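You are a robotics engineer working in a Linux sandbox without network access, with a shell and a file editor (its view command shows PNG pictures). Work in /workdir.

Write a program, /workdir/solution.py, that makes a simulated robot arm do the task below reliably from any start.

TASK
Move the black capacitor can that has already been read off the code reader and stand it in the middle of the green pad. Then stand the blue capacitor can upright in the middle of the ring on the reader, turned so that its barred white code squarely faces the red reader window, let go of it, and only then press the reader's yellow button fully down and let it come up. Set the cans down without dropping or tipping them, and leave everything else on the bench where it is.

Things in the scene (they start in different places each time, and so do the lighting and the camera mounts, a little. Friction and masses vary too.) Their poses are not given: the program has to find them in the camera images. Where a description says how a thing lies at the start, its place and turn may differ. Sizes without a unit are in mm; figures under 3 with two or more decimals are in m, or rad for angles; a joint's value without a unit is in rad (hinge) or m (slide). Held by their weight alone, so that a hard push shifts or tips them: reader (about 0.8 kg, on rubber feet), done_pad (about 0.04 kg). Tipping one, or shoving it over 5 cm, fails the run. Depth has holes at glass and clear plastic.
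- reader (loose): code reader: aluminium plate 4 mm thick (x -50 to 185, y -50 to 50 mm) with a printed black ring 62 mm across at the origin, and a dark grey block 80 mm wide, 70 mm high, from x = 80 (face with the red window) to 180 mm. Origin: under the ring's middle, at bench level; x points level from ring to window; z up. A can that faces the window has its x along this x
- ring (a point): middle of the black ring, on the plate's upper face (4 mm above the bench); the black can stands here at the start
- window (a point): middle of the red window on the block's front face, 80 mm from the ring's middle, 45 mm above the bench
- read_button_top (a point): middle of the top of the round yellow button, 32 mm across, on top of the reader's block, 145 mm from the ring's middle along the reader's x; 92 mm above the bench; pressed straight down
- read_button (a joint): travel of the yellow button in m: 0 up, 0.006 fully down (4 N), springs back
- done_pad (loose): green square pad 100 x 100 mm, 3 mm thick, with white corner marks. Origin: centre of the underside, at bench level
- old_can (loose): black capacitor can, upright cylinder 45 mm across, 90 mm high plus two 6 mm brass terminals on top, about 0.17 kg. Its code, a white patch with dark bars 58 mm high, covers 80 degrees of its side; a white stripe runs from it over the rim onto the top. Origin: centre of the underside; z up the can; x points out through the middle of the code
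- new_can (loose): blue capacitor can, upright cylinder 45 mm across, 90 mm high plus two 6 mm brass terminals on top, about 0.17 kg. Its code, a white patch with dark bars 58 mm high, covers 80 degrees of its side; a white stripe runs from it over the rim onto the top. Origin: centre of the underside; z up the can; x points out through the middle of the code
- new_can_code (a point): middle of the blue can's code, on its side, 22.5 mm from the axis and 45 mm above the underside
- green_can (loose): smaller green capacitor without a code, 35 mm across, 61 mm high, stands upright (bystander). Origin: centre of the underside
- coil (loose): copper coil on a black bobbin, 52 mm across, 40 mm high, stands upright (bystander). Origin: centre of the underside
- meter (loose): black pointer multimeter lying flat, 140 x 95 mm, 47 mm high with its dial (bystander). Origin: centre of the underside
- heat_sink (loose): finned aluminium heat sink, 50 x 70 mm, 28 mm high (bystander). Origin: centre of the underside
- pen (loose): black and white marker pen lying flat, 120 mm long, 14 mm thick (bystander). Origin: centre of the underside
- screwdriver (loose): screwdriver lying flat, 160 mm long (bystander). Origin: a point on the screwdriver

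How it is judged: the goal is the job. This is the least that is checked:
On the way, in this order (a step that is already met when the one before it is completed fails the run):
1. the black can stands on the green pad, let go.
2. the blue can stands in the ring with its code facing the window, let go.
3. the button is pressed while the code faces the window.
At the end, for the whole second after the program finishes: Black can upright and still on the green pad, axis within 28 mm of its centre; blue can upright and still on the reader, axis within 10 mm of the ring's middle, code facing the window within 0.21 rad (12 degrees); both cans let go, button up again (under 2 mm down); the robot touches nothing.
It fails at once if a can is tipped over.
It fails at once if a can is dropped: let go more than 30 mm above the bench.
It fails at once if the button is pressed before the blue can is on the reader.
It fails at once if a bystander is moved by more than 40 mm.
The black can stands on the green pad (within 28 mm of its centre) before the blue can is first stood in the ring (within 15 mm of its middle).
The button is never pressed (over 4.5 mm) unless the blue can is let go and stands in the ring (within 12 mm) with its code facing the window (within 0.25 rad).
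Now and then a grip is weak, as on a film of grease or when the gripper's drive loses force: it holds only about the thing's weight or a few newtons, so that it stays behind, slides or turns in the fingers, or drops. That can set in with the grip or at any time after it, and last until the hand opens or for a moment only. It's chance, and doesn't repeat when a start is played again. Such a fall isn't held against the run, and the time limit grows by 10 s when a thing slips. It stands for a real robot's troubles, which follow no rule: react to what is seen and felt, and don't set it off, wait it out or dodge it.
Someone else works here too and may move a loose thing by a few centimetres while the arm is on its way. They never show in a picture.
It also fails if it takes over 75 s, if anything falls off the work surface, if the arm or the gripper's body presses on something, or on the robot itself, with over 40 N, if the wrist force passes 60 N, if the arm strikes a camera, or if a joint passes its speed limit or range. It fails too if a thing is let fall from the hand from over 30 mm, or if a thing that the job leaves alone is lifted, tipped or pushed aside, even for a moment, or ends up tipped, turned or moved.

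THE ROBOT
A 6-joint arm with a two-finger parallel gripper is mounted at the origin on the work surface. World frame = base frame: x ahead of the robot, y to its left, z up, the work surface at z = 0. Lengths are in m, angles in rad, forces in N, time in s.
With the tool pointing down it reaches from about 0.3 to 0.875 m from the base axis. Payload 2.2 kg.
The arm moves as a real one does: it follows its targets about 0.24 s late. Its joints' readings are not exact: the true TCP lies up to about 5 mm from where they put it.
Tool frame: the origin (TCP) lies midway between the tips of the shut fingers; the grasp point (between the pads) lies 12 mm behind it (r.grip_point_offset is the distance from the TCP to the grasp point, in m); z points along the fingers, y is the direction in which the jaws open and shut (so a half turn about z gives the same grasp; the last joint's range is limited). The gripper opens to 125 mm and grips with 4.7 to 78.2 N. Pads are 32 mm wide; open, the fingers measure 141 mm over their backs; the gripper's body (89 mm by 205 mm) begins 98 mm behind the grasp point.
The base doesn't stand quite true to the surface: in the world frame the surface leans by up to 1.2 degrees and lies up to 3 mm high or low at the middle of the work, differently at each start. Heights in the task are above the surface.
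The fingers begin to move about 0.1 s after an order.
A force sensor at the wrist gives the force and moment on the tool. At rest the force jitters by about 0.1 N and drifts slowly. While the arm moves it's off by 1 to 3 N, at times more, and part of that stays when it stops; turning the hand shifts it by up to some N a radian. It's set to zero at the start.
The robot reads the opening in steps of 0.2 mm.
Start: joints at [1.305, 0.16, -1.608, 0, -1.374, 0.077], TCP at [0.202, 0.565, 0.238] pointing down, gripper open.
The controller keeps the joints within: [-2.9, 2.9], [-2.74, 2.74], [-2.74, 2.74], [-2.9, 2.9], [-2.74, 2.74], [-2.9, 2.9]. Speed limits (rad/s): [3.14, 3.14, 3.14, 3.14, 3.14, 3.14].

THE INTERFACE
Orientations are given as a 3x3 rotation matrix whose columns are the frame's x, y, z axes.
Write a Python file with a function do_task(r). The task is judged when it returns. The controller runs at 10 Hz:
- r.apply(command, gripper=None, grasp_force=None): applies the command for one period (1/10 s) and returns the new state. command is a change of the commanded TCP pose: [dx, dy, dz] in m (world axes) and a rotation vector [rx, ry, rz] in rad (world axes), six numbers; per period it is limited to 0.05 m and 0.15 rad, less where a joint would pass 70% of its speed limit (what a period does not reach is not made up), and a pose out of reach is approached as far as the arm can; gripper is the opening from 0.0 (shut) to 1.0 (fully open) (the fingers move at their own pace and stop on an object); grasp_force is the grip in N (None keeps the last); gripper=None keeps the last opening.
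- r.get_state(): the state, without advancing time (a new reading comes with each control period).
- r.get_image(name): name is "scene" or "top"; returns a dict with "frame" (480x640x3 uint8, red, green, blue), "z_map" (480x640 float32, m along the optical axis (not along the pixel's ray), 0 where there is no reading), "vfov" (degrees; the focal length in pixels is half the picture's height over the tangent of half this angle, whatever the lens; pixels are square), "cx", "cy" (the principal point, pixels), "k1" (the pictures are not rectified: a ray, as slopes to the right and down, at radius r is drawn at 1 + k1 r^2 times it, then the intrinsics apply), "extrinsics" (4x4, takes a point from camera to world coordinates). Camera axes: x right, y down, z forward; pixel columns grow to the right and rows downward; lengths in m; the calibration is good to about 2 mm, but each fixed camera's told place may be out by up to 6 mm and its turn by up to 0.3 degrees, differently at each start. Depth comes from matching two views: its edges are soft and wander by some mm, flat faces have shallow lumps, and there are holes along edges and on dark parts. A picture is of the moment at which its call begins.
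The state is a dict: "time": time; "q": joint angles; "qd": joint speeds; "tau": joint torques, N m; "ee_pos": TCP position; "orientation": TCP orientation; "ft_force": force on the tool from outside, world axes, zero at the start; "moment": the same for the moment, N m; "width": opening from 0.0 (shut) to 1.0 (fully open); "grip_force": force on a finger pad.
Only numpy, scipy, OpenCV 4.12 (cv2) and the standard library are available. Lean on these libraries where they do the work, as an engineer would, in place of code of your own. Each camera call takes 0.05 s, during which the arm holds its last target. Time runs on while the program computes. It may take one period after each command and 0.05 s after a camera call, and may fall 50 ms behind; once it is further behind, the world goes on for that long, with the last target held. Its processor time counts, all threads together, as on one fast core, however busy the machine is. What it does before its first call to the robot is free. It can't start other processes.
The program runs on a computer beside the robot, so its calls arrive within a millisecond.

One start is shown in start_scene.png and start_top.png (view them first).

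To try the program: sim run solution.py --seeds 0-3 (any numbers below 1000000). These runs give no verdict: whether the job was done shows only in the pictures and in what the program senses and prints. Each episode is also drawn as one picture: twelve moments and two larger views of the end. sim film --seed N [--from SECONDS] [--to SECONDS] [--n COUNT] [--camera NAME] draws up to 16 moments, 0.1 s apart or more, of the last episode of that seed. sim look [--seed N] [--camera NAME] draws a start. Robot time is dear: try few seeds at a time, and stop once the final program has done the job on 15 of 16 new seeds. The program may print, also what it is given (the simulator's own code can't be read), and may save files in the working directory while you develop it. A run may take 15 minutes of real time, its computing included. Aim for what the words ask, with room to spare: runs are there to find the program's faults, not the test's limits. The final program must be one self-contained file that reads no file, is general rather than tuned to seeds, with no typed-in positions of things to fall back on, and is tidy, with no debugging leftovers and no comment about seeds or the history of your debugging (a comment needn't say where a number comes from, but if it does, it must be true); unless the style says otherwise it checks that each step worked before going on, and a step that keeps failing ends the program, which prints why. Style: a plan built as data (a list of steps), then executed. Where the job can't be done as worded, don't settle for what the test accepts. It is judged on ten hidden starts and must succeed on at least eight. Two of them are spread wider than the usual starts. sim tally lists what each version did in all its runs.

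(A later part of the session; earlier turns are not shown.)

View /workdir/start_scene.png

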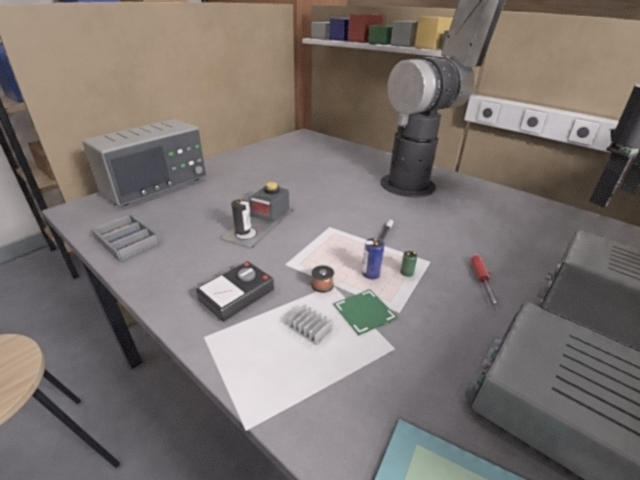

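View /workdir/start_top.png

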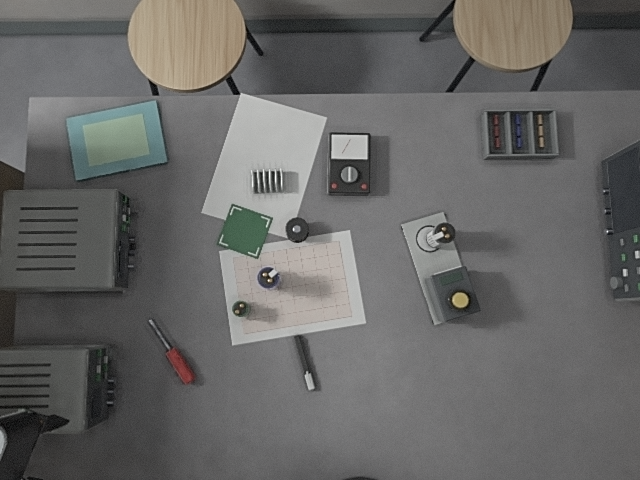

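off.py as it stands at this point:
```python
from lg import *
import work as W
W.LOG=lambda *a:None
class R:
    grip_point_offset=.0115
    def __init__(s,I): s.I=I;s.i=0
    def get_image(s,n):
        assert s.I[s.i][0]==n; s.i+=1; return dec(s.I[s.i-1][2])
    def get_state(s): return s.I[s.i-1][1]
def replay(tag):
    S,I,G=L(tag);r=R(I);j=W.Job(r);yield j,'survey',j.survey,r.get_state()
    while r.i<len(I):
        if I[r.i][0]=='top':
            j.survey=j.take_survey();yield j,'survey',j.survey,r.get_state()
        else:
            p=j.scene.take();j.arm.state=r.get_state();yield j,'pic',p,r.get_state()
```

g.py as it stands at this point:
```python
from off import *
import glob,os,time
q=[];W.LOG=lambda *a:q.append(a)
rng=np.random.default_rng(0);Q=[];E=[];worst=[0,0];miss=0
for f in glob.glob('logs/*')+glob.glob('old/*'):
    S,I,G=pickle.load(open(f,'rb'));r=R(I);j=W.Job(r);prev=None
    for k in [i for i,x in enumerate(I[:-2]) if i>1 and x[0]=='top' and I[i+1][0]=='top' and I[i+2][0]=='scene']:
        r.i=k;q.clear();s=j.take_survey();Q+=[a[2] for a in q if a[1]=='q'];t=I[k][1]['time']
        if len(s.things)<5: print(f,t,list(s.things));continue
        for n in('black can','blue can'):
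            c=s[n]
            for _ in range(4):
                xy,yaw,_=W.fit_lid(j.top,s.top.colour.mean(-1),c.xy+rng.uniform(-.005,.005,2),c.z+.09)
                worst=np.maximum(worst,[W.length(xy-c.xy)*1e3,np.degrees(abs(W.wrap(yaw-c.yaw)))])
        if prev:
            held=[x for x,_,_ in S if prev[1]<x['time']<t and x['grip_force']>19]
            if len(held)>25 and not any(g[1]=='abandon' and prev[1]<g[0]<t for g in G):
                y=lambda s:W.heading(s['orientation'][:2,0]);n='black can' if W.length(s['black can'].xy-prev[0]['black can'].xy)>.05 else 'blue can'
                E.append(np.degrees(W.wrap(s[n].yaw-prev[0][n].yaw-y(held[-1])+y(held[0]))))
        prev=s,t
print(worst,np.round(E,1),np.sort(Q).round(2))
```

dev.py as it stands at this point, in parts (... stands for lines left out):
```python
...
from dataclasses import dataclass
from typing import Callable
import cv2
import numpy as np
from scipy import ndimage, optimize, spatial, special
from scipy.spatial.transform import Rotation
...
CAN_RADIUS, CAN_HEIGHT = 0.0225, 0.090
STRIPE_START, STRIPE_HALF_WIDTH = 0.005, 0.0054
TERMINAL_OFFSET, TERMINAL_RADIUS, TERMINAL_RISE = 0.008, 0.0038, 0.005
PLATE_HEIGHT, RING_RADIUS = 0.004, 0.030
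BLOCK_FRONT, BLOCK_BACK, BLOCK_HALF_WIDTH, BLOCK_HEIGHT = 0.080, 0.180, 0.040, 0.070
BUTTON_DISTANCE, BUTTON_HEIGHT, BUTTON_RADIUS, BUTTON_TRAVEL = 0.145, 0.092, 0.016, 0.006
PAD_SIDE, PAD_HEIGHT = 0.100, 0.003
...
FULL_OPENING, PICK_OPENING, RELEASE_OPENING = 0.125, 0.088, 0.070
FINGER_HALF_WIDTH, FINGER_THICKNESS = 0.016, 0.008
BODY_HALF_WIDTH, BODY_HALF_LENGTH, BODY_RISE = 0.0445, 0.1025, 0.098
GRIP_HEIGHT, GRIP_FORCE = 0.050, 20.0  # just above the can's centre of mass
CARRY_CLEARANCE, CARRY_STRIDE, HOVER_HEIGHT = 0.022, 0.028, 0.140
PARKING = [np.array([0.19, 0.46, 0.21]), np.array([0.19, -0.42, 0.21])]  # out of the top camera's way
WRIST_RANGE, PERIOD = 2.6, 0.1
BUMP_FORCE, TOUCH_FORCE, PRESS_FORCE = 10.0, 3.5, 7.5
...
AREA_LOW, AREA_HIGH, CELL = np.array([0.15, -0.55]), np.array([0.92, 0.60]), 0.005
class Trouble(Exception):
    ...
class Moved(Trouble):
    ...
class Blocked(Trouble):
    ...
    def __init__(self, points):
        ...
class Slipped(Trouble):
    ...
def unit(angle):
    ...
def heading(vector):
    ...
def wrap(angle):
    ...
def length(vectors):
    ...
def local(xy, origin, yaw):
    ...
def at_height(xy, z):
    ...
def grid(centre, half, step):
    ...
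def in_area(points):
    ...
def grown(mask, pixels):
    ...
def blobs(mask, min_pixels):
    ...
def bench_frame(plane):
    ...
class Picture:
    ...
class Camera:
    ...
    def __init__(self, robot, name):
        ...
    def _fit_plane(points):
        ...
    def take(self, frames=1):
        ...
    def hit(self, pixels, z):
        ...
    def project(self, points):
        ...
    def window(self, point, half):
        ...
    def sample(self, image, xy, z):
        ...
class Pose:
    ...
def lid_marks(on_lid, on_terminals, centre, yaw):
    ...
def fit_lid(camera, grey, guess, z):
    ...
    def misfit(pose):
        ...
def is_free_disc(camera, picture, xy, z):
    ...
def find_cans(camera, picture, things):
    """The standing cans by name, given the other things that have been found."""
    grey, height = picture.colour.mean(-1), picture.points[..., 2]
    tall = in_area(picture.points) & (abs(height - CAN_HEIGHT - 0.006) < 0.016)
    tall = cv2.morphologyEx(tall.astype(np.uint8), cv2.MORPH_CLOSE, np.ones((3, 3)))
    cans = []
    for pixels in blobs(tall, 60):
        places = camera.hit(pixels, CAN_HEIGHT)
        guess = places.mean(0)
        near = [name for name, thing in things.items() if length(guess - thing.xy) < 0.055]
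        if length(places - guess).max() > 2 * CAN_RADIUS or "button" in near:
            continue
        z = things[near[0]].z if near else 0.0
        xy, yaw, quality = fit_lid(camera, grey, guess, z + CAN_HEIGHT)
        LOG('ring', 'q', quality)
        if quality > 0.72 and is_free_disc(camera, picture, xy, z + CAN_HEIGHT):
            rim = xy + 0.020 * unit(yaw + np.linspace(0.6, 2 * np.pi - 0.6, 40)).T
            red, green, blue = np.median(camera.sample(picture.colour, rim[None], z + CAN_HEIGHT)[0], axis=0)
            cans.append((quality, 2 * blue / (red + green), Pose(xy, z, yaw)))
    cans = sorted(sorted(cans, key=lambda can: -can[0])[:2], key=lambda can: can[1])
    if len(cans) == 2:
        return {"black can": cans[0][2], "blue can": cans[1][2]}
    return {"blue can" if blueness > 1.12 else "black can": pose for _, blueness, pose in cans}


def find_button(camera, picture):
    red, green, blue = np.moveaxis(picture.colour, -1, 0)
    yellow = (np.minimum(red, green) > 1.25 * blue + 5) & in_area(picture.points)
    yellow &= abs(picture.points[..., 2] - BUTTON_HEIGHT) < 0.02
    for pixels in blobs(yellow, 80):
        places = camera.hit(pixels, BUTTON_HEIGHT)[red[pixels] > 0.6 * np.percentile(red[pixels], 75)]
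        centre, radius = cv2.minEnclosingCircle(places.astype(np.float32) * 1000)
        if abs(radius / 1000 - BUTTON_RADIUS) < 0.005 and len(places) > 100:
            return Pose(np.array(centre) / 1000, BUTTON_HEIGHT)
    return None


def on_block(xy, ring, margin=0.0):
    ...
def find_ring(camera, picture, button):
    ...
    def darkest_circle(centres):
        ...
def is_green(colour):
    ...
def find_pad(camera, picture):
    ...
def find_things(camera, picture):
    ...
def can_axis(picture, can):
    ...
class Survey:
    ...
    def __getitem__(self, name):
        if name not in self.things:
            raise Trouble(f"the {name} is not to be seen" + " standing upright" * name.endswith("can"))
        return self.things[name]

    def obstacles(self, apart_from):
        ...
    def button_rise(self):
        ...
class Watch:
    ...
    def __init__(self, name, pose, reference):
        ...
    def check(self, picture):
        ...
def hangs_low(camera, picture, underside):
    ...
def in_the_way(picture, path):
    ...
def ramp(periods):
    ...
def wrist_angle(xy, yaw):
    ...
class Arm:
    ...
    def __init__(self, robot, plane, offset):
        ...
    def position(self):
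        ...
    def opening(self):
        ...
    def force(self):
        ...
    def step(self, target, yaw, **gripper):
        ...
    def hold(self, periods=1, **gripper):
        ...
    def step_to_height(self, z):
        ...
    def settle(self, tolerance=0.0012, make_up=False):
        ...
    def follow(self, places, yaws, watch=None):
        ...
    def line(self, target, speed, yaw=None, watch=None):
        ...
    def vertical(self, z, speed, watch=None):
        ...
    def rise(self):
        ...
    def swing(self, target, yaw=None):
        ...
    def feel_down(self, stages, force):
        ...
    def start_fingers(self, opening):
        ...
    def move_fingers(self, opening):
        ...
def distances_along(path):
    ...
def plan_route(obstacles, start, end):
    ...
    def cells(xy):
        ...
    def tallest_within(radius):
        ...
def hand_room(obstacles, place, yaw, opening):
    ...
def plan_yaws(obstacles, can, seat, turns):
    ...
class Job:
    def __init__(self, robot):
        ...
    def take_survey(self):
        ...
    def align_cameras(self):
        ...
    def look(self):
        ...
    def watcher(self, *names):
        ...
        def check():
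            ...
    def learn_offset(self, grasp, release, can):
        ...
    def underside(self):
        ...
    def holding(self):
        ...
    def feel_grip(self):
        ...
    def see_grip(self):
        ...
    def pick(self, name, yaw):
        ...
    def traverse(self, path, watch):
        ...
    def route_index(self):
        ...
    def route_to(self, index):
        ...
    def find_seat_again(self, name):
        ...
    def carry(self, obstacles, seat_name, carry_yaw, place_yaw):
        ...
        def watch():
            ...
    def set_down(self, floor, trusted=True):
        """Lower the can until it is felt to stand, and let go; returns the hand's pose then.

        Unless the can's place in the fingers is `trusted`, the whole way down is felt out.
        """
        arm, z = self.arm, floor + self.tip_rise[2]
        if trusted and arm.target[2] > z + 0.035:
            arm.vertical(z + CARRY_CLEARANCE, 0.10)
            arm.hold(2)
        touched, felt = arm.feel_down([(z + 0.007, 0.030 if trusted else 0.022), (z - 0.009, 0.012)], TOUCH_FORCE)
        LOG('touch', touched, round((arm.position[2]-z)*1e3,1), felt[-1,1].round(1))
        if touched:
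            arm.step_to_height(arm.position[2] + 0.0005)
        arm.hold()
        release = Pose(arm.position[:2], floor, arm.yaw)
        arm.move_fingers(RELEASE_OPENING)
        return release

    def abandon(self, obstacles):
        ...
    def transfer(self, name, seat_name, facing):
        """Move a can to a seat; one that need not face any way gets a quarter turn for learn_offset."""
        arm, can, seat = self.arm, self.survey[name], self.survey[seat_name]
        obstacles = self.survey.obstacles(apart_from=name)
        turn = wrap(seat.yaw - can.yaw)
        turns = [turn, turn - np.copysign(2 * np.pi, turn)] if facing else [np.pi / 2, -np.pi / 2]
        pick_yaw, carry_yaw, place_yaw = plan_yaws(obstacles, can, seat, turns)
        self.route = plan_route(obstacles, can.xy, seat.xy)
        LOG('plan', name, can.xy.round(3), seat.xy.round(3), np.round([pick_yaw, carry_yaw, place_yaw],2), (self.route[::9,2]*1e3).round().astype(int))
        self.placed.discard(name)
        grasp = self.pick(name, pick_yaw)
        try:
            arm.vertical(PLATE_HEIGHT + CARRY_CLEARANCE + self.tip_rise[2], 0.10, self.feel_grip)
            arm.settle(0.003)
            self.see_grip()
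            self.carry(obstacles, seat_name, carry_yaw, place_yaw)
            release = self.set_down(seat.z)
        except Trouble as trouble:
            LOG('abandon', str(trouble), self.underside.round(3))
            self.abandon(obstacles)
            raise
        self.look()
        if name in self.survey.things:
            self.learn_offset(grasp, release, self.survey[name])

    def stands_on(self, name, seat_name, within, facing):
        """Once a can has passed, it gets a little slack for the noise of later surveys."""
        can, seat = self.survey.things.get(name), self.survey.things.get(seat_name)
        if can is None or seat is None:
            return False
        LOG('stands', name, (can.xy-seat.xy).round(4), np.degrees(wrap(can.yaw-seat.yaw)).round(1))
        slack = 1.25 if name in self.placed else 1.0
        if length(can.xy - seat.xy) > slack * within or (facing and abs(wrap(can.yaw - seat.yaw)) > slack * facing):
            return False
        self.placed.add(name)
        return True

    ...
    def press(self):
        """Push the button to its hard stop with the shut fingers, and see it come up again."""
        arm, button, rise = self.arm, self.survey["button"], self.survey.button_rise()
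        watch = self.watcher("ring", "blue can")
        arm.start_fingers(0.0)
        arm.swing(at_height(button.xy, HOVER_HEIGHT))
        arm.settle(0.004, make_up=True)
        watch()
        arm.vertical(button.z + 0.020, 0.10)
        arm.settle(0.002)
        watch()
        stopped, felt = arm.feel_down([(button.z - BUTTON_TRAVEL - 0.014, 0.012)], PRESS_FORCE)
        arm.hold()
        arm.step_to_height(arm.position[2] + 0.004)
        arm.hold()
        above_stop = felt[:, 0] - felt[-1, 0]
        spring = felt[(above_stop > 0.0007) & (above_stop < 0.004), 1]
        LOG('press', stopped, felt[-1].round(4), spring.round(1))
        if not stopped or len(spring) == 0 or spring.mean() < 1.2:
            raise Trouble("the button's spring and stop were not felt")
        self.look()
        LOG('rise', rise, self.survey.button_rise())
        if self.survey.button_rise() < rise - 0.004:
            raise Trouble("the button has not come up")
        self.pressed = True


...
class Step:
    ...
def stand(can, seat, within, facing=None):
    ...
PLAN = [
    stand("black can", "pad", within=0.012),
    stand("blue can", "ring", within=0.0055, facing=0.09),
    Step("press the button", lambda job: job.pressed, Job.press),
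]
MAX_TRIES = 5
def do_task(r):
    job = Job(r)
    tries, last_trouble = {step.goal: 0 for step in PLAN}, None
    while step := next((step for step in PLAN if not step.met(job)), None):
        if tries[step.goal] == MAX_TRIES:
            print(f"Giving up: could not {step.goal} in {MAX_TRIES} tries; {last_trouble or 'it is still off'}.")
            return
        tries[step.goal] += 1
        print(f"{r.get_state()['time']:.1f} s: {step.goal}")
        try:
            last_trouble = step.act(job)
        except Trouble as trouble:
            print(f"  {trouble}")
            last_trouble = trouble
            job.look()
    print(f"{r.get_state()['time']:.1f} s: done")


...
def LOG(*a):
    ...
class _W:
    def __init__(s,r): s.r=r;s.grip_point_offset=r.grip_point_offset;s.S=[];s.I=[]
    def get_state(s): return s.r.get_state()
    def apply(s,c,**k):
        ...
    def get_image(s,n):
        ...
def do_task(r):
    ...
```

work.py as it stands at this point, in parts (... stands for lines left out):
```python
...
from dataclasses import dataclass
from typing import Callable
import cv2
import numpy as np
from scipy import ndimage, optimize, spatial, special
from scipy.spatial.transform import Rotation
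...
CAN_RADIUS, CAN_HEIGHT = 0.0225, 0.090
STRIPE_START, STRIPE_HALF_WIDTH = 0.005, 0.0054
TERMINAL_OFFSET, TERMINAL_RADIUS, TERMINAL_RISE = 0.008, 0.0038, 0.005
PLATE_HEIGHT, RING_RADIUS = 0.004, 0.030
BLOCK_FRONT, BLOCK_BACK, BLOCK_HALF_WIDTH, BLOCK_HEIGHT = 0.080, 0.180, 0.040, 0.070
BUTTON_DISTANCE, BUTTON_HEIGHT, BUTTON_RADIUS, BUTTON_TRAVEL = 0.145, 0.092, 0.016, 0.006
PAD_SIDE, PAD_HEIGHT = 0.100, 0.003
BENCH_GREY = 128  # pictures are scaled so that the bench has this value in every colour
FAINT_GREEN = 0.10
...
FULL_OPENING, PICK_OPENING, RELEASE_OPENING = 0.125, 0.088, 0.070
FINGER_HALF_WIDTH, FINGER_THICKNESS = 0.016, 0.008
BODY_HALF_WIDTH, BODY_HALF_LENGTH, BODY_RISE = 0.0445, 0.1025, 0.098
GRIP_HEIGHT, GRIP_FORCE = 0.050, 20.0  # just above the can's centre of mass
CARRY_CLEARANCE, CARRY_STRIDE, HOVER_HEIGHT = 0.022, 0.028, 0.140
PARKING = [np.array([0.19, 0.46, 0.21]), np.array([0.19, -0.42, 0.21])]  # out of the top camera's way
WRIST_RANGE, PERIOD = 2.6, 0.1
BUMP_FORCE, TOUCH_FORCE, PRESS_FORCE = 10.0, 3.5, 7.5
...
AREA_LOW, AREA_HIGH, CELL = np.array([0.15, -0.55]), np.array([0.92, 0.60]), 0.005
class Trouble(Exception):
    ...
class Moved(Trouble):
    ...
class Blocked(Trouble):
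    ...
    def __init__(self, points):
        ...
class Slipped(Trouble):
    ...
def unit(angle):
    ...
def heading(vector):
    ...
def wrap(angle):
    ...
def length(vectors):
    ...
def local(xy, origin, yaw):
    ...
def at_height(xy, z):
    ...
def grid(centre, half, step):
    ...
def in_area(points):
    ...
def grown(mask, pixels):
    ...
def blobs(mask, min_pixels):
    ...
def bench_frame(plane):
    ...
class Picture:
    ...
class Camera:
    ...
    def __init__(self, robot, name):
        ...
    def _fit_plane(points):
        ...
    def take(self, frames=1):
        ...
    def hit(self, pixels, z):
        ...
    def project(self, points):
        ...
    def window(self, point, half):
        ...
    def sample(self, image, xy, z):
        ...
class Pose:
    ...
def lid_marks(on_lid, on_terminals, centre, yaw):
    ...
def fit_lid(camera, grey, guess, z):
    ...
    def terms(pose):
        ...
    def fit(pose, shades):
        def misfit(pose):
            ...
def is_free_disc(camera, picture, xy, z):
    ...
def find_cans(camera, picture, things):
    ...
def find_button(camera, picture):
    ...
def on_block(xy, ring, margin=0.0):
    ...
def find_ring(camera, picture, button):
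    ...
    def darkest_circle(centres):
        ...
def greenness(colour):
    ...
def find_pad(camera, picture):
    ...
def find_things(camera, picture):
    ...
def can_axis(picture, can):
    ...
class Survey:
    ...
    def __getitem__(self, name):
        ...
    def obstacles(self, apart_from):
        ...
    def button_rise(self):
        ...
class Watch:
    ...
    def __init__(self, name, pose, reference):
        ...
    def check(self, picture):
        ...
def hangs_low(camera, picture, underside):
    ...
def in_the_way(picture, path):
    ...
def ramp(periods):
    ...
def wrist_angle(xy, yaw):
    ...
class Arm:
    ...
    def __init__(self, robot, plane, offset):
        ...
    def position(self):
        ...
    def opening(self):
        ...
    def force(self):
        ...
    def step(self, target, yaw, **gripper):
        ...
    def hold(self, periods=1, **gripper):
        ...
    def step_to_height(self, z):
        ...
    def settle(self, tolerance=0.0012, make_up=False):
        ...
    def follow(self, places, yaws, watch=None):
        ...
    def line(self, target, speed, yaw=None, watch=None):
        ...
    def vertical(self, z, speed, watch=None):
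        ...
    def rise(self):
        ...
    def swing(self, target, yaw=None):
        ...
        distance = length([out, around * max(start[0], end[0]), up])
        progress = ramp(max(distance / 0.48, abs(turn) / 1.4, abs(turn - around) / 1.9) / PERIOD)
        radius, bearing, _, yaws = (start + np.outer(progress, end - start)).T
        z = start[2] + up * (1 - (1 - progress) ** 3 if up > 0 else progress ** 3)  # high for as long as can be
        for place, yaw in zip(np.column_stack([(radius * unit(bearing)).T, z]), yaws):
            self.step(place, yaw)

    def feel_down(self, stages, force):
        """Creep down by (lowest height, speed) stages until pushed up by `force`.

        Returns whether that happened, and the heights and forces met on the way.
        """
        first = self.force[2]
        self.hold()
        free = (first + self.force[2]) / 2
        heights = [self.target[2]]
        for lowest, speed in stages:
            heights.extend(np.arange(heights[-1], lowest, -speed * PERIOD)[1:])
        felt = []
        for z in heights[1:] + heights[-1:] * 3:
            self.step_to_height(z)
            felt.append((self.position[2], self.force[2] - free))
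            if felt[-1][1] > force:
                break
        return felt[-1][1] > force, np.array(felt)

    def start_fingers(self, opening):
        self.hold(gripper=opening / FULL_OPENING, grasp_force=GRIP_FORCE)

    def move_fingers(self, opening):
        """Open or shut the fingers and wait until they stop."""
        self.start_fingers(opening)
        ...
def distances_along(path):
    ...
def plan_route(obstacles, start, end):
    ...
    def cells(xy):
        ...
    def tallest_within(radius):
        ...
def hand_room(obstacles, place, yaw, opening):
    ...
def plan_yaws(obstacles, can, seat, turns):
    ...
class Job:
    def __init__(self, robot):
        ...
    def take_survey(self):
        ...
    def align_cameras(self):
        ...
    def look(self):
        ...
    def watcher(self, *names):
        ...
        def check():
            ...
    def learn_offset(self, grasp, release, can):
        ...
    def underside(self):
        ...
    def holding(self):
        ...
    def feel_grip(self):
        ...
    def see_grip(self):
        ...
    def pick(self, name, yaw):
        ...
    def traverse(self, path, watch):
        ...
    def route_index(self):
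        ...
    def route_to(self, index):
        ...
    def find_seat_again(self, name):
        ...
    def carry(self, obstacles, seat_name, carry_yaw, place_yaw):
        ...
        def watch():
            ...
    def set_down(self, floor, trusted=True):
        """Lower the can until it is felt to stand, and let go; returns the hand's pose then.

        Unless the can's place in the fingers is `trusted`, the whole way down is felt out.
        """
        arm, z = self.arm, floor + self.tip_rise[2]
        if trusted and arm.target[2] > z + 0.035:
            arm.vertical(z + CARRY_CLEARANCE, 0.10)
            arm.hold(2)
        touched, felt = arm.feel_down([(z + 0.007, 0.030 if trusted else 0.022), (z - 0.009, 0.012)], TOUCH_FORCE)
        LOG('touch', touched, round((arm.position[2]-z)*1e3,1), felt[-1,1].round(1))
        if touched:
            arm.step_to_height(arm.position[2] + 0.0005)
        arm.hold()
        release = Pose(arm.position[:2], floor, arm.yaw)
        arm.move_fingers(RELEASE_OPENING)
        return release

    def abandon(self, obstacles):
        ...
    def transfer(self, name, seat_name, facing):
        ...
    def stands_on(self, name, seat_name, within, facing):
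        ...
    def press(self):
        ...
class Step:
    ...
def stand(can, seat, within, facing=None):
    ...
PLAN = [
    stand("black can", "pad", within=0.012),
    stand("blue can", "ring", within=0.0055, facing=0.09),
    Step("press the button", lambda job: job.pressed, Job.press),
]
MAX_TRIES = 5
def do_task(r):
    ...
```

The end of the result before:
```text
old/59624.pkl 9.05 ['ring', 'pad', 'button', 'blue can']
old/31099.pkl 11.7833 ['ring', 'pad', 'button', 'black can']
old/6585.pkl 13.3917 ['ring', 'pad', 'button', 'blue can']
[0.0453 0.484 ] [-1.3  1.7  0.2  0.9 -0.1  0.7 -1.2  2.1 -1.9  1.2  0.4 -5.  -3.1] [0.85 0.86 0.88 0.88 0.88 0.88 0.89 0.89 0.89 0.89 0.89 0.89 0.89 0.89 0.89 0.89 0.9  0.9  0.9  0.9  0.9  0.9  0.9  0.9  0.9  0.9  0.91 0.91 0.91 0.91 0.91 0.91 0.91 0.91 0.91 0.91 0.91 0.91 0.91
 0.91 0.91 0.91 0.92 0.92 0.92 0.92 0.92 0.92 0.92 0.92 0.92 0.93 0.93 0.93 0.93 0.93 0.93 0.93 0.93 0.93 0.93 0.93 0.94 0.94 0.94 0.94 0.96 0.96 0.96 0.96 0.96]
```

```bash
cd /workdir; python3 - <<'E'
s=open('work.py').read()
def rep(a,b):
    global s
    assert s.count(a)==1,a
    s=s.replace(a,b)
a=s.index("    cans = sorted(sorted(");b=s.index("def find_button")
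s=s[:a]+'''    if len(cans) < 2:
        return {}
    black, blue = sorted(sorted(cans, key=lambda can: -can[0])[:2], key=lambda can: can[1])
    LOG('ring', 'hue', black[1], blue[1])
    return {"black can": black[2], "blue can": blue[2]}


'''+s[b:]
rep('"""The standing cans by name, given the other things that have been found."""','"""The two standing cans by name, the bluer one being the blue; neither unless both are seen."""')
rep('''            raise Trouble(f"the {name} is not to be seen" + " standing upright" * name.endswith("can"))
''','''            raise Trouble("the two cans are not both seen standing upright" if name.endswith("can")
                          else f"the {name} is not to be seen")
''')
rep('''        self.placed.add(name)
        return True
''','''        if name not in self.placed:
            aim = f" and {np.degrees(wrap(can.yaw - seat.yaw)):+.1f} degrees" if facing else ""
            print(f"  the {name} stands on the {seat_name}, off by {1000 * length(can.xy - seat.xy):.1f} mm{aim}")
            self.placed.add(name)
        return True
''')
rep("        self.pressed = True\n",'''        print("  the button went down to its stop and has come up")\n        self.pressed = True\n''')
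rep('''        try:
            last_trouble = step.act(job)
''','''        last_trouble = None
        try:
            step.act(job)
''')
rep('''        if len(cans) < 2''' if False else "        except Trouble as trouble:\n            LOG('abandon'","        except Trouble as trouble:\n            LOG('abandon'")
open('work.py','w').write(s)
E
cat > mk.sh <<'E'
grep -v "LOG(" work.py | python3 -c "
import sys
s=sys.stdin.read().replace('except Trouble as trouble:\n            self.abandon','except Trouble:\n            self.abandon').replace('touched, felt = arm.feel_down','touched, _ = arm.feel_down')
open('solution.py','w').write(s)"
cat work.py harness.txt > dev.py
E
sh mk.sh; cat > g.py <<'E'
from off import *
import glob
q=[];W.LOG=lambda *a:q.append(a)
for f in glob.glob('logs/*')+glob.glob('old/*'):
    S,I,G=pickle.load(open(f,'rb'));r=R(I);j=W.Job(r)
    for k in [i for i,x in enumerate(I[:-2]) if i>1 and x[0]=='top' and I[i+1][0]=='top' and I[i+2][0]=='scene']:
        r.i=k;j.take_survey()
class R2:
    grip_point_offset=.0115
    def __init__(s,d): s.d=d
    def get_image(s,n): return s.d[n][0]
    def get_state(s): return s.d['state']
for f in glob.glob('data/*'): assert len(W.Job(R2(pickle.load(open(f,'rb')))).survey.things)==5
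h=np.array([a[2:] for a in q if a[1]=='hue']);print(h.min(0),h.max(0),np.sort(h[:,1]-h[:,0])[:8])
E
OMP_NUM_THREADS=1 python3 g.py; awk 'length>120{print FILENAME": "FNR}' solution.py; sed -n '/^class Job/,$p' solution.py
```

```text
[0.9245 1.1032] [1.0144 1.253 ] [0.113  0.113  0.1138 0.1138 0.1252 0.1252 0.131  0.1474]
class Job:
    def __init__(self, robot):
        self.top, self.scene = Camera(robot, "top"), Camera(robot, "scene")
        self.tip_rise = np.array([0, 0, GRIP_HEIGHT - robot.grip_point_offset])  # underside to TCP
        self.survey = self.take_survey()
        self.arm = Arm(robot, (self.top.plane + self.scene.plane) / 2, self.align_cameras())
        self.offset_variance = 0.005 ** 2 * np.eye(2)
        self.placed, self.pressed = set(), False
        self.route = None

    # Looking

    def take_survey(self):
        top, scene = self.top.take(frames=2), self.scene.take(frames=2)
        return Survey(find_things(self.top, top), top, scene)

    def align_cameras(self):
        """Shift the scene camera to agree with the top one; the truth is taken to lie midway."""
        cans = [pose for name, pose in self.survey.things.items() if name.endswith("can")]
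        shifts = [can.xy - axis for can in cans if (axis := can_axis(self.survey.scene, can)) is not None]
        shift = np.mean(shifts, axis=0) if shifts else np.zeros(2)
        self.scene.position[:2] += shift
        self.survey.scene.points[..., :2] += shift
        return shift / 2

    def look(self):
        """Park on the nearer side, or on the other one if parked already, and survey the bench."""
        arm = self.arm
        arm.rise()
        arm.swing(min((place for place in PARKING if length(place - arm.target) > 0.05),
                      key=lambda place: length(place - arm.target)))
        arm.hold(2)
        self.survey = self.take_survey()

    def watcher(self, *names):
        """A function that raises Moved if one of these things has left its surveyed place."""
        watches = [Watch(name, self.survey[name], self.survey.scene) for name in names]

        def check():
            picture = self.scene.take()
            for watch in watches:
                watch.check(picture)
        return check

    def learn_offset(self, grasp, release, can):
        """Kalman update of the camera-to-arm offset from where a can was left.

        The jaws centre a can only across the pads; along them it keeps the error of the grasp.
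        So a can that was turned on the way shows both components of the offset.
        """
        kept = np.outer(unit(release.yaw), unit(grasp.yaw))
        surprise = can.xy - release.xy - kept @ grasp.xy
        if length(surprise) > 0.016:
            return
        effect, variance = np.eye(2) - kept, self.offset_variance
        gain = variance @ effect.T @ np.linalg.inv(effect @ variance @ effect.T + 0.0015 ** 2 * np.eye(2))
        self.arm.offset = self.arm.offset + gain @ surprise
        self.arm.target = self.arm.target + at_height(gain @ surprise, 0)
        self.offset_variance = (np.eye(2) - gain @ effect) @ variance + 0.003 ** 2 * np.eye(2)

    # Moving a can

    @property
    def underside(self):
        """Where the held can's underside is, unless it has slid."""
        return self.arm.position - self.tip_rise

    def holding(self):
        return abs(self.arm.opening - 2 * CAN_RADIUS) < 0.004

    def feel_grip(self):
        if not self.holding():
            raise Slipped("the can has slipped out of the fingers")
        if self.arm.state["grip_force"] < 0.7 * GRIP_FORCE:
            raise Slipped("the grip has gone weak")

    def see_grip(self):
        self.feel_grip()
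        picture = self.scene.take()
        if hangs_low(self.scene, picture, self.underside):
            raise Slipped("the can has slid down in the fingers")
        return picture

    def pick(self, name, yaw):
        """Shut the fingers on the can; returns where it stood relative to the hand."""
        arm, can, watch = self.arm, self.survey[name], self.watcher(name)
        arm.start_fingers(PICK_OPENING)
        arm.swing(at_height(can.xy, HOVER_HEIGHT), yaw)
        arm.settle(0.003, make_up=True)
        watch()
        arm.vertical(can.z + self.tip_rise[2], 0.20, watch)
        arm.settle()
        watch()
        grasp = Pose(can.xy - arm.position[:2], can.z, yaw)
        arm.move_fingers(0.0)
        if not self.holding():
            arm.move_fingers(PICK_OPENING)
            raise Trouble(f"the fingers did not shut squarely on the {name}")
        return grasp

    def traverse(self, path, watch):
        """Lead the can's underside along a path that begins close to it."""
        path = np.vstack([self.arm.target, path + self.tip_rise])
        covered = distances_along(path)
        stops = ramp(covered[-1] / CARRY_STRIDE) * covered[-1]
        self.arm.follow(np.column_stack([np.interp(stops, covered, axis) for axis in path.T]), self.arm.yaw, watch)

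    def route_index(self):
        return length(self.route[:, :2] - self.arm.target[:2]).argmin()

    def route_to(self, index):
        """The stretch of the route from the hand to one of its places."""
        here = self.route_index()
        return self.route[np.linspace(here, index, abs(index - here) + 1).round().astype(int)]

    def find_seat_again(self, name):
        """The moved pad or ring, and a scene picture to watch it against, with the can still held."""
        for stand_off in (0.0, 0.22):
            far_enough = np.flatnonzero(length(self.route[:, :2] - self.route[-1, :2]) >= stand_off)
            index = far_enough.max(initial=0)
            if index < self.route_index():
                self.traverse(self.route_to(index), self.see_grip)
            self.arm.hold(3)
            scene, top = self.see_grip(), self.top.take()
            if name == "pad":
                seat = find_pad(self.top, top) or find_pad(self.scene, scene)
            else:
                seat = find_ring(self.top, top, find_button(self.top, top))
            if seat:
                return seat, scene
        raise Trouble(f"the {name} has been moved and is hidden")

    def carry(self, obstacles, seat_name, carry_yaw, place_yaw):
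        """Bring the held can above its seat, following the seat if that is moved."""
        arm, seat = self.arm, self.survey[seat_name]
        seat_watch = Watch(seat_name, seat, self.survey.scene)

        def watch():
            picture = self.see_grip()
            seat_watch.check(picture)
            points = in_the_way(picture, self.route[self.route_index():])
            points = points[length(points[:, :2] - self.underside[:2]) > 0.05]
            if len(points) > 25:
                raise Blocked(points)

        for _ in range(4):
            try:
                arm.vertical(self.route[0, 2] + self.tip_rise[2], 0.10, self.see_grip)
                arm.line(arm.target, 0.10, carry_yaw, self.feel_grip)
                self.traverse(self.route, watch)
                carry_yaw = place_yaw
                arm.line(arm.target, 0.10, place_yaw, self.feel_grip)
                arm.settle(0.002)
                watch()
                return
            except Blocked as blocked:
                print(f"  {blocked}")
                obstacles = np.vstack([obstacles, blocked.points + [0, 0, 0.010]])
            except Moved as moved:
                print(f"  {moved}")
                old, (seat, reference) = seat, self.find_seat_again(seat_name)
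                seat_watch = Watch(seat_name, seat, reference)
                place_yaw += wrap(seat.yaw - old.yaw)
                if seat_name == "ring":
                    block = on_block(obstacles[:, :2], old, 0.012)
                    along, across = local(obstacles[block, :2], old.xy, old.yaw)
                    obstacles[block, :2] = (seat.xy + np.outer(along, unit(seat.yaw))
                                            + np.outer(across, unit(seat.yaw + np.pi / 2)))
            self.route = plan_route(obstacles, arm.target[:2], seat.xy)
        raise Trouble("the way to the seat keeps changing")

    def set_down(self, floor, trusted=True):
        """Lower the can until it is felt to stand, and let go; returns the hand's pose then.

        Unless the can's place in the fingers is `trusted`, the whole way down is felt out.
        """
        arm, z = self.arm, floor + self.tip_rise[2]
        if trusted and arm.target[2] > z + 0.035:
            arm.vertical(z + CARRY_CLEARANCE, 0.10)
            arm.hold(2)
        touched, _ = arm.feel_down([(z + 0.007, 0.030 if trusted else 0.022), (z - 0.009, 0.012)], TOUCH_FORCE)
        if touched:
            arm.step_to_height(arm.position[2] + 0.0005)
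        arm.hold()
        release = Pose(arm.position[:2], floor, arm.yaw)
        arm.move_fingers(RELEASE_OPENING)
        return release

    def abandon(self, obstacles):
        """Stand a can that is still in the fingers on the nearest clear spot of its route."""
        arm, here = self.arm, self.route_index()
        arm.hold(2)
        if not self.holding():
            return
        room = spatial.KDTree(obstacles[:, :2]).query(self.route[:, :2])[0]
        clear = np.flatnonzero(room >= min(CAN_RADIUS + 0.006, room.max()))
        spot = clear[abs(clear - here).argmin()]
        if spot != here:
            way = self.route_to(spot)
            way[:, 2] = way[:, 2].max() + 0.020
            arm.vertical(way[0, 2] + self.tip_rise[2], 0.10)
            self.traverse(way, None)
            arm.settle(0.003)
        if self.holding():
            self.set_down(PAD_HEIGHT, trusted=False)

    def transfer(self, name, seat_name, facing):
        """Move a can to a seat; one that need not face any way gets a quarter turn for learn_offset."""
        arm, can, seat = self.arm, self.survey[name], self.survey[seat_name]
        obstacles = self.survey.obstacles(apart_from=name)
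        turn = wrap(seat.yaw - can.yaw)
        turns = [turn, turn - np.copysign(2 * np.pi, turn)] if facing else [np.pi / 2, -np.pi / 2]
        pick_yaw, carry_yaw, place_yaw = plan_yaws(obstacles, can, seat, turns)
        self.route = plan_route(obstacles, can.xy, seat.xy)
        self.placed.discard(name)
        grasp = self.pick(name, pick_yaw)
        try:
            arm.vertical(PLATE_HEIGHT + CARRY_CLEARANCE + self.tip_rise[2], 0.10, self.feel_grip)
            arm.settle(0.003)
            self.see_grip()
            self.carry(obstacles, seat_name, carry_yaw, place_yaw)
            release = self.set_down(seat.z)
        except Trouble:
            self.abandon(obstacles)
            raise
        self.look()
        if name in self.survey.things:
            self.learn_offset(grasp, release, self.survey[name])

    def stands_on(self, name, seat_name, within, facing):
        """Once a can has passed, it gets a little slack for the noise of later surveys."""
        can, seat = self.survey.things.get(name), self.survey.things.get(seat_name)
        if can is None or seat is None:
            return False
        slack = 1.25 if name in self.placed else 1.0
        if length(can.xy - seat.xy) > slack * within or (facing and abs(wrap(can.yaw - seat.yaw)) > slack * facing):
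            return False
        if name not in self.placed:
            aim = f" and {np.degrees(wrap(can.yaw - seat.yaw)):+.1f} degrees" if facing else ""
            print(f"  the {name} stands on the {seat_name}, off by {1000 * length(can.xy - seat.xy):.1f} mm{aim}")
            self.placed.add(name)
        return True

    # The button

    def press(self):
        """Push the button to its hard stop with the shut fingers, and see it come up again."""
        arm, button, rise = self.arm, self.survey["button"], self.survey.button_rise()
        watch = self.watcher("ring", "blue can")
        arm.start_fingers(0.0)
        arm.swing(at_height(button.xy, HOVER_HEIGHT))
        arm.settle(0.004, make_up=True)
        watch()
        arm.vertical(button.z + 0.020, 0.10)
        arm.settle(0.002)
        watch()
        stopped, felt = arm.feel_down([(button.z - BUTTON_TRAVEL - 0.014, 0.012)], PRESS_FORCE)
        arm.hold()
        arm.step_to_height(arm.position[2] + 0.004)
        arm.hold()
        above_stop = felt[:, 0] - felt[-1, 0]
        spring = felt[(above_stop > 0.0007) & (above_stop < 0.004), 1]
        if not stopped or len(spring) == 0 or spring.mean() < 1.2:
            raise Trouble("the button's spring and stop were not felt")
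        self.look()
        if self.survey.button_rise() < rise - 0.004:
            raise Trouble("the button has not come up")
        print("  the button went down to its stop and has come up")
        self.pressed = True


# ---------------------------------------------------------------- the plan

@dataclass
class Step:
    goal: str
    met: Callable[[Job], bool]
    act: Callable[[Job], None]


def stand(can, seat, within, facing=None):
    """The step that stands a can on a seat, to `within` m and, if given, `facing` rad."""
    return Step(f"stand the {can} in the middle of the {seat}",
                lambda job: job.stands_on(can, seat, within, facing),
                lambda job: job.transfer(can, seat, facing))


PLAN = [
    stand("black can", "pad", within=0.012),
    stand("blue can", "ring", within=0.0055, facing=0.09),
    Step("press the button", lambda job: job.pressed, Job.press),
]
MAX_TRIES = 5


def do_task(r):
    job = Job(r)
    tries, last_trouble = {step.goal: 0 for step in PLAN}, None
    while step := next((step for step in PLAN if not step.met(job)), None):
        if tries[step.goal] == MAX_TRIES:
            print(f"Giving up: could not {step.goal} in {MAX_TRIES} tries; {last_trouble or 'it is still off'}.")
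            return
        tries[step.goal] += 1
        print(f"{r.get_state()['time']:.1f} s: {step.goal}")
        last_trouble = None
        try:
            step.act(job)
        except Trouble as trouble:
            print(f"  {trouble}")
            last_trouble = trouble
            job.look()
    print(f"{r.get_state()['time']:.1f} s: done")
```

```bash
cd /workdir; python3 - <<'E'
s=open('work.py').read()
def rep(a,b):
    global s
    assert s.count(a)==1,a
    s=s.replace(a,b)
a=s.index("    def feel_down");b=s.index("    def start_fingers")
s=s[:a]+'''    def feel_down(self, stages):
        """Creep down by (lowest height, speed, force) stages until pushed up by that force.

        Returns whether that happened, and the heights and forces met on the way.
        """
        first = self.force[2]
        self.hold()
        free = (first + self.force[2]) / 2
        steps = [(self.target[2], stages[-1][2])]
        for lowest, speed, force in stages:
            steps.extend((z, force) for z in np.arange(steps[-1][0], lowest, -speed * PERIOD)[1:])
        felt = []
        for z, force in steps[1:] + steps[-1:] * 3:
            self.step_to_height(z)
            felt.append((self.position[2], self.force[2] - free))
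            if felt[-1][1] > force:
                return True, np.array(felt)
        return False, np.array(felt)

'''+s[b:]
rep("""        touched, felt = arm.feel_down([(z + 0.007, 0.030 if trusted else 0.022), (z - 0.009, 0.012)], TOUCH_FORCE)
""","""        touched, felt = arm.feel_down([(z + 0.007, 0.030 if trusted else 0.022, 1.5 * TOUCH_FORCE),
                                    (z - 0.009, 0.012, TOUCH_FORCE)])
""")
rep("[(button.z - BUTTON_TRAVEL - 0.014, 0.012)], PRESS_FORCE)","[(button.z - BUTTON_TRAVEL - 0.014, 0.012, PRESS_FORCE)])")
rep("arm.target[2] > z + 0.035","arm.target[2] > z + CARRY_CLEARANCE + 0.004")
open('work.py','w').write(s)
E
sh mk.sh; sim run solution.py --seeds 100-107 | grep -v ' s: stand\| s: press\|printed'
```

```text
seed 100: ran (38.15 s, 0.5 s of it while the program computed)
  peaks (forces smoothed over 0.04 s; joint_speed as a share of its limit): {'wrist_N': 17.81, 'joint_speed': 0.47}
      the black can stands on the pad, off by 5.1 mm
      the blue can stands on the ring, off by 0.5 mm and +0.9 degrees
      the button went down to its stop and has come up
    36.9 s: done
seed 101: ran (41.41 s, 0.51 s of it while the program computed)
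  peaks (forces smoothed over 0.04 s; joint_speed as a share of its limit): {'wrist_N': 21.99, 'joint_speed': 0.58}
      the black can stands on the pad, off by 3.2 mm
      the blue can stands on the ring, off by 2.2 mm and +1.4 degrees
      the button went down to its stop and has come up
    40.1 s: done
seed 102: ran (39.07 s, 0.57 s of it while the program computed)
  peaks (forces smoothed over 0.04 s; joint_speed as a share of its limit): {'wrist_N': 19.58, 'joint_speed': 0.45}; upsets: ['done_pad was moved 26 mm at 8.2 s']
      the pad has been moved
      the black can stands on the pad, off by 4.4 mm
      the blue can stands on the ring, off by 0.8 mm and +1.1 degrees
      the button went down to its stop and has come up
    37.8 s: done
seed 103: ran (38.23 s, 0.43 s of it while the program computed)
  peaks (forces smoothed over 0.04 s; joint_speed as a share of its limit): {'wrist_N': 22.94, 'joint_speed': 0.45}; upsets: ['done_pad was moved 18 mm at 1.6 s']
      the pad has been moved
      the black can stands on the pad, off by 0.7 mm
      the blue can stands on the ring, off by 2.6 mm and +1.0 degrees
      the button went down to its stop and has come up
    36.9 s: done
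seed 104: ran (38.53 s, 0.43 s of it while the program computed)
  peaks (forces smoothed over 0.04 s; joint_speed as a share of its limit): {'wrist_N': 17.61, 'joint_speed': 0.51}
      the black can stands on the pad, off by 2.0 mm
      the blue can stands on the ring, off by 1.9 mm and +1.4 degrees
      the button went down to its stop and has come up
    37.2 s: done
seed 105: ran (38.76 s, 0.66 s of it while the program computed)
  peaks (forces smoothed over 0.04 s; joint_speed as a share of its limit): {'wrist_N': 16.64, 'joint_speed': 0.45}; upsets: ['done_pad was moved 29 mm at 8.7 s']
      the pad has been moved
      the black can stands on the pad, off by 9.1 mm
      the blue can stands on the ring, off by 3.6 mm and +0.3 degrees
      the button went down to its stop and has come up
    37.5 s: done
seed 106: ran (38.56 s, 0.41 s of it while the program computed)
  peaks (forces smoothed over 0.04 s; joint_speed as a share of its limit): {'wrist_N': 17.98, 'joint_speed': 0.45}
      the black can stands on the pad, off by 4.9 mm
      the blue can stands on the ring, off by 1.3 mm and +2.0 degrees
      the button went down to its stop and has come up
    37.3 s: done
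seed 107: ran (39.01 s, 0.41 s of it while the program computed)
  peaks (forces smoothed over 0.04 s; joint_speed as a share of its limit): {'wrist_N': 17.93, 'joint_speed': 0.45}
      the black can stands on the pad, off by 6.1 mm
      the blue can stands on the ring, off by 0.8 mm and +1.8 degrees
      the button went down to its stop and has come up
    37.7 s: done
seed 100 drawn, picture: /workdir/pics/film_46_100.png
seed 101 drawn, picture: /workdir/pics/film_46_101.png
seed 102 drawn, picture: /workdir/pics/film_46_102.png
seed 103 drawn, picture: /workdir/pics/film_46_103.png
seed 104 drawn, picture: /workdir/pics/film_46_104.png
seed 105 drawn, picture: /workdir/pics/film_46_105.png
seed 106 drawn, picture: /workdir/pics/film_46_106.png
seed 107 drawn, picture: /workdir/pics/film_46_107.png
8 run
```

```bash
cd /workdir; sim run solution.py --seeds 108-115 | grep -v ' s: stand\| s: press\|printed\|drawn'; sim tally; python3 - <<'E'
import cv2,glob,numpy as np
T=[]
for s in range(100,116):
    im=cv2.imread(sorted(glob.glob(f'pics/film_*_{s}.png'))[-1]);t=cv2.resize(im[675+140:675+380,110:490],None,fx=1.3,fy=1.3,interpolation=cv2.INTER_CUBIC);cv2.putText(t,str(s),(5,20),0,.7,(0,255,255),2);T.append(t)
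cv2.imwrite('ends.png',np.vstack([np.hstack(T[k:k+4]) for k in range(0,16,4)]))
E
```

View /workdir/ends.png

```text
seed 108: ran (42.56 s, 0.56 s of it while the program computed)
  peaks (forces smoothed over 0.04 s; joint_speed as a share of its limit): {'wrist_N': 18.3, 'joint_speed': 0.55}; upsets: ['done_pad was moved 27 mm at 1.5 s']
      the pad has been moved
      the black can stands on the pad, off by 5.6 mm
      the blue can stands on the ring, off by 1.7 mm and +1.2 degrees
      the button went down to its stop and has come up
    41.3 s: done
seed 109: ran (37.86 s, 0.46 s of it while the program computed)
  peaks (forces smoothed over 0.04 s; joint_speed as a share of its limit): {'wrist_N': 18.63, 'joint_speed': 0.45}
      the black can stands on the pad, off by 4.1 mm
      the blue can stands on the ring, off by 0.6 mm and +0.8 degrees
      the button went down to its stop and has come up
    36.6 s: done
seed 110: ran (38.66 s, 0.51 s of it while the program computed)
  peaks (forces smoothed over 0.04 s; joint_speed as a share of its limit): {'wrist_N': 15.42, 'joint_speed': 0.46}
      the black can stands on the pad, off by 11.9 mm
      the blue can stands on the ring, off by 0.8 mm and +3.6 degrees
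      the button went down to its stop and has come up
    37.4 s: done
seed 111: ran (35.76 s, 0.51 s of it while the program computed)
  peaks (forces smoothed over 0.04 s; joint_speed as a share of its limit): {'wrist_N': 17.2, 'joint_speed': 0.56}
      the black can stands on the pad, off by 4.0 mm
      the blue can stands on the ring, off by 1.8 mm and +0.5 degrees
      the button went down to its stop and has come up
    34.5 s: done
seed 112: ran (38.79 s, 1.04 s of it while the program computed)
  peaks (forces smoothed over 0.04 s; joint_speed as a share of its limit): {'wrist_N': 21.03, 'joint_speed': 0.45}
      the black can stands on the pad, off by 3.6 mm
      the blue can stands on the ring, off by 1.0 mm and +0.5 degrees
      the button went down to its stop and has come up
    37.5 s: done
seed 113: ran (38.78 s, 0.58 s of it while the program computed)
  peaks (forces smoothed over 0.04 s; joint_speed as a share of its limit): {'wrist_N': 21.35, 'joint_speed': 0.45}
      the black can stands on the pad, off by 3.5 mm
      the blue can stands on the ring, off by 1.4 mm and +0.9 degrees
      the button went down to its stop and has come up
    37.5 s: done
seed 114: ran (46.46 s, 0.61 s of it while the program computed)
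  peaks (forces smoothed over 0.04 s; joint_speed as a share of its limit): {'wrist_N': 19.28, 'joint_speed': 0.51}
      the black can stands on the pad, off by 4.8 mm
      the grip has gone weak
      the blue can stands on the ring, off by 1.6 mm and +1.0 degrees
      the button went down to its stop and has come up
    45.2 s: done
seed 115: ran (36.53 s, 0.53 s of it while the program computed)
  peaks (forces smoothed over 0.04 s; joint_speed as a share of its limit): {'wrist_N': 16.15, 'joint_speed': 0.45}
      the black can stands on the pad, off by 3.8 mm
      the blue can stands on the ring, off by 0.3 mm and +0.1 degrees
      the button went down to its stop and has come up
    35.2 s: done
8 run
version 1, cap.py: 10 runs, on seeds 0-9; peak wrist force 1 N, highest fall 0 mm, largest shift of a thing to be left alone 0 mm
version 2, mot.py: 1 runs, on seeds 0; peak wrist force 3 N, highest fall 0 mm, largest shift of a thing to be left alone 0 mm
version 3, dev.py: 2 runs, on seeds 0-1; peak wrist force 23 N, highest fall 0 mm, largest shift of a thing to be left alone 0 mm
version 4, dev.py: 6 runs, on seeds 2-7; peak wrist force 22 N, highest fall 0 mm, largest shift of a thing to be left alone 0 mm
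version 5, dev.py: 6 runs, on seeds 2-3,10-13; peak wrist force 23 N, highest fall 0 mm, largest shift of a thing to be left alone 0 mm
version 6, dev2.py: 2 runs, on seeds 11,14; peak wrist force 54 N, highest fall 0 mm, largest shift of a thing to be left alone 3 mm
version 7, dev.py: 8 runs, on seeds 20-27; peak wrist force 22 N, highest fall 0 mm, largest shift of a thing to be left alone 0 mm
version 8, dev2.py: 3 runs, on seeds 25-26,30; peak wrist force 21 N, highest fall 0 mm, largest shift of a thing to be left alone 0 mm
version 9, solution.py as it stands: 16 runs, on seeds 100-115; peak wrist force 23 N, highest fall 0 mm, largest shift of a thing to be left alone 0 mm
```

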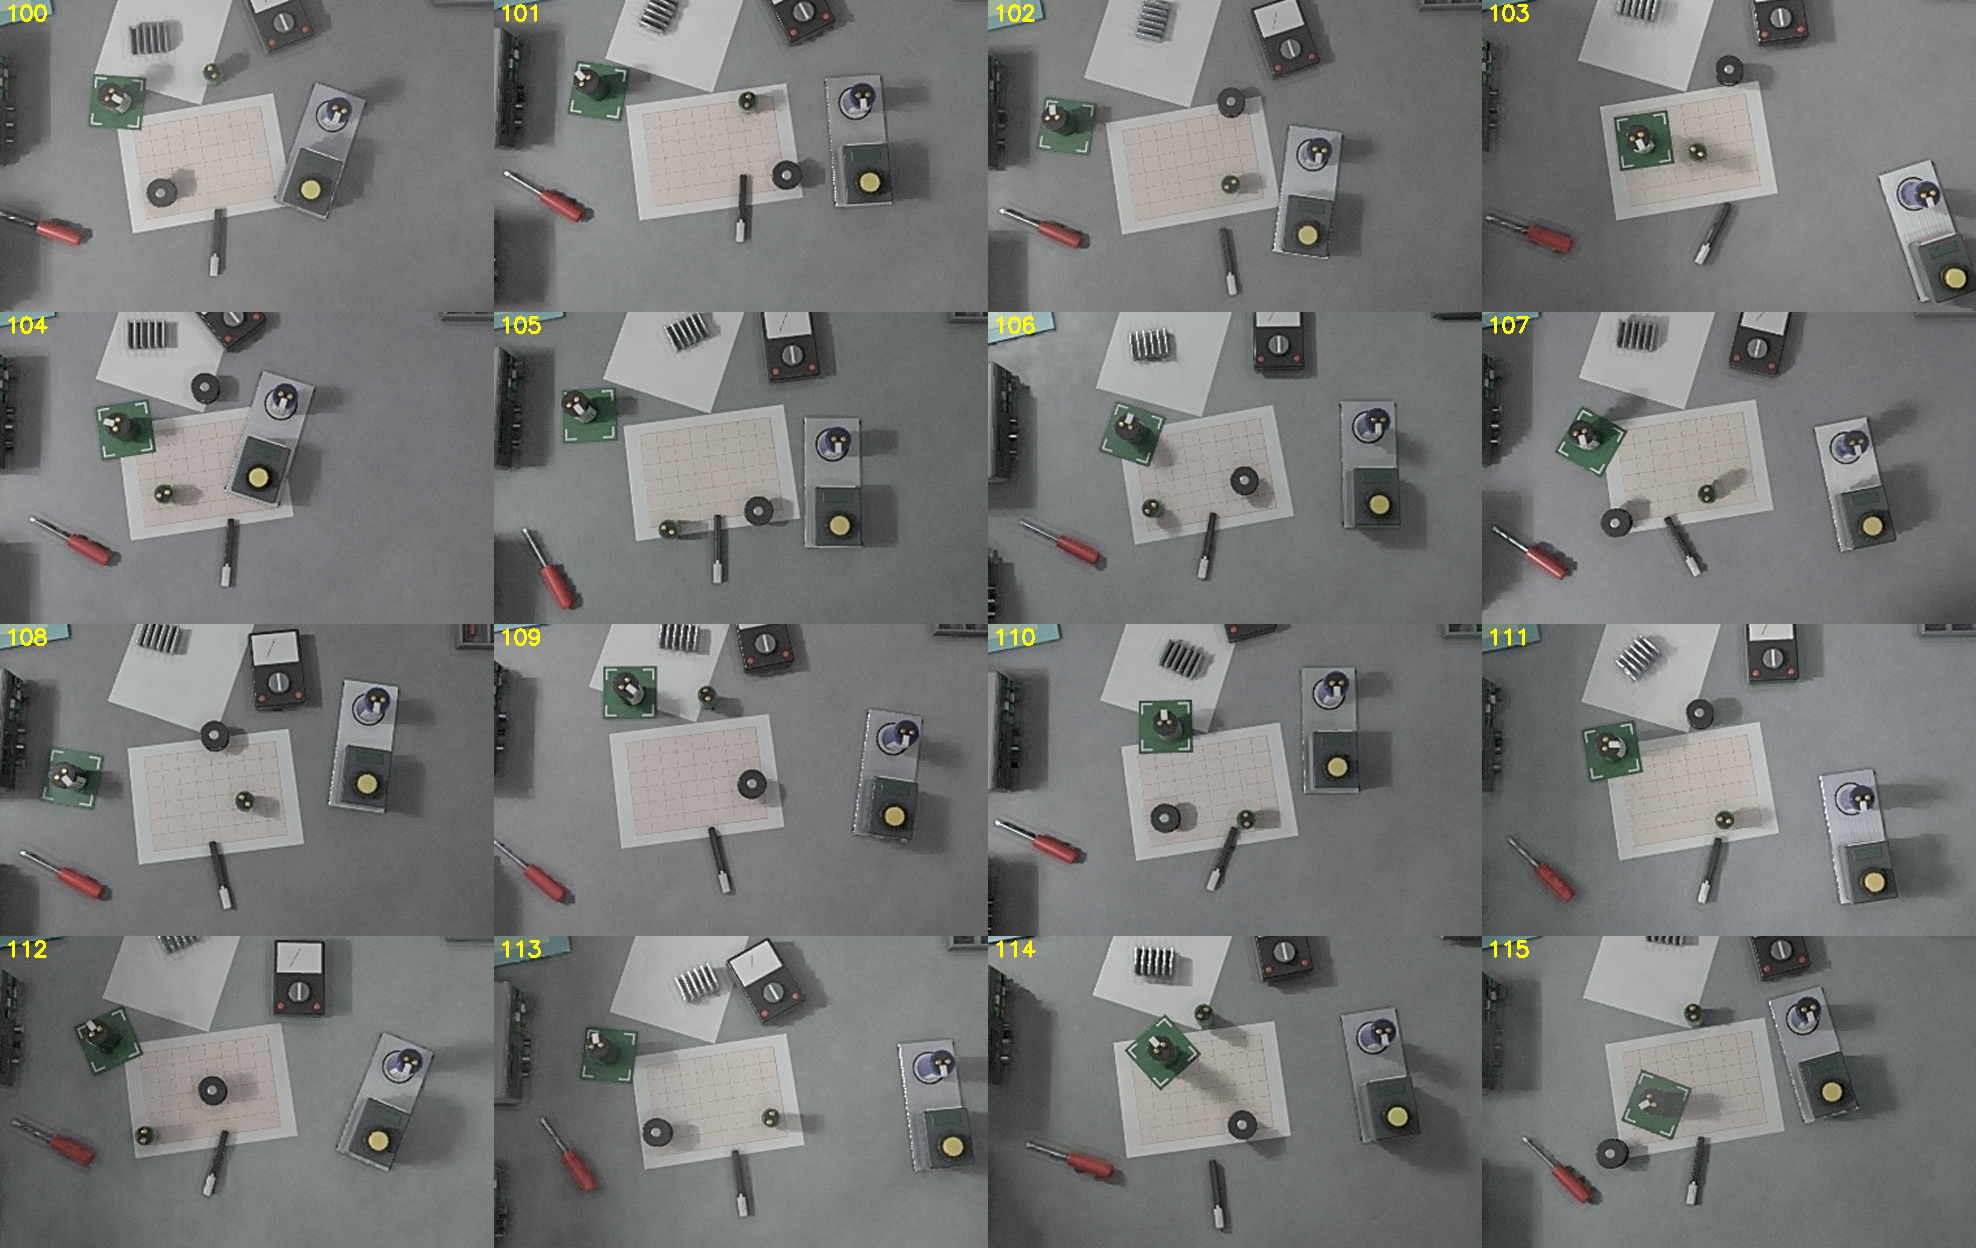

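```bash
cd /workdir; python3 - <<'E'
import cv2,glob,numpy as np
im=cv2.imread(sorted(glob.glob('pics/film_*_115.png'))[-1])[675:,:600,::-1].astype(float)
b=np.median(im[110:440,100:540].reshape(-1,3),0);c=im*128/b
g=(2*c[...,1]+6)/(c[...,0]+c[...,2]+6)-1
w=np.s_[140+100:140+155,110+105:110+165];m=g[w]>.08
print(b,m.sum(),np.median(c[w][m],0),np.percentile(g[w][m],[20,50,80]))
w=np.s_[100:150,50:140];m=g[w]>.08;print('book',np.median(c[w][m],0))
E
grep -n -i "LOG\|seed\|debug\|open(" solution.py; awk 'length>120' solution.py; wc -l solution.py; grep -n -A1 "touched, _" solution.py
```

```text
[107. 111. 110.] 993 [ 95.70093458 114.16216216  98.90909091] [0.10614997 0.13923202 0.19505747]
book [118.42990654 136.07207207 124.50909091]
261:    tall = cv2.morphologyEx(tall.astype(np.uint8), cv2.MORPH_CLOSE, np.ones((3, 3)))
444:    edges = cv2.morphologyEx(np.nan_to_num(picture.depth), cv2.MORPH_GRADIENT, np.ones((3, 3))) > 0.018
982 solution.py
850:        touched, _ = arm.feel_down([(z + 0.007, 0.030 if trusted else 0.022, 1.5 * TOUCH_FORCE),
851-                                    (z - 0.009, 0.012, TOUCH_FORCE)])
```

```bash
cd /workdir; rm -rf logs old data __pycache__ cap.py mot.py mot.pkl v*.py lib0.py p1.py p2.py tp.py u.py y*.py f.py g.py o2.py off.py lg.py program.py dev*.py work.py mk.sh *.txt t.png s.png pads.png ends.png; ls; sim tally | tail -1
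```

```text
pics
solution.py
start_scene.png
start_top.png
version 9, solution.py as it stands: 16 runs, on seeds 100-115; peak wrist force 23 N, highest fall 0 mm, largest shift of a thing to be left alone 0 mm
```

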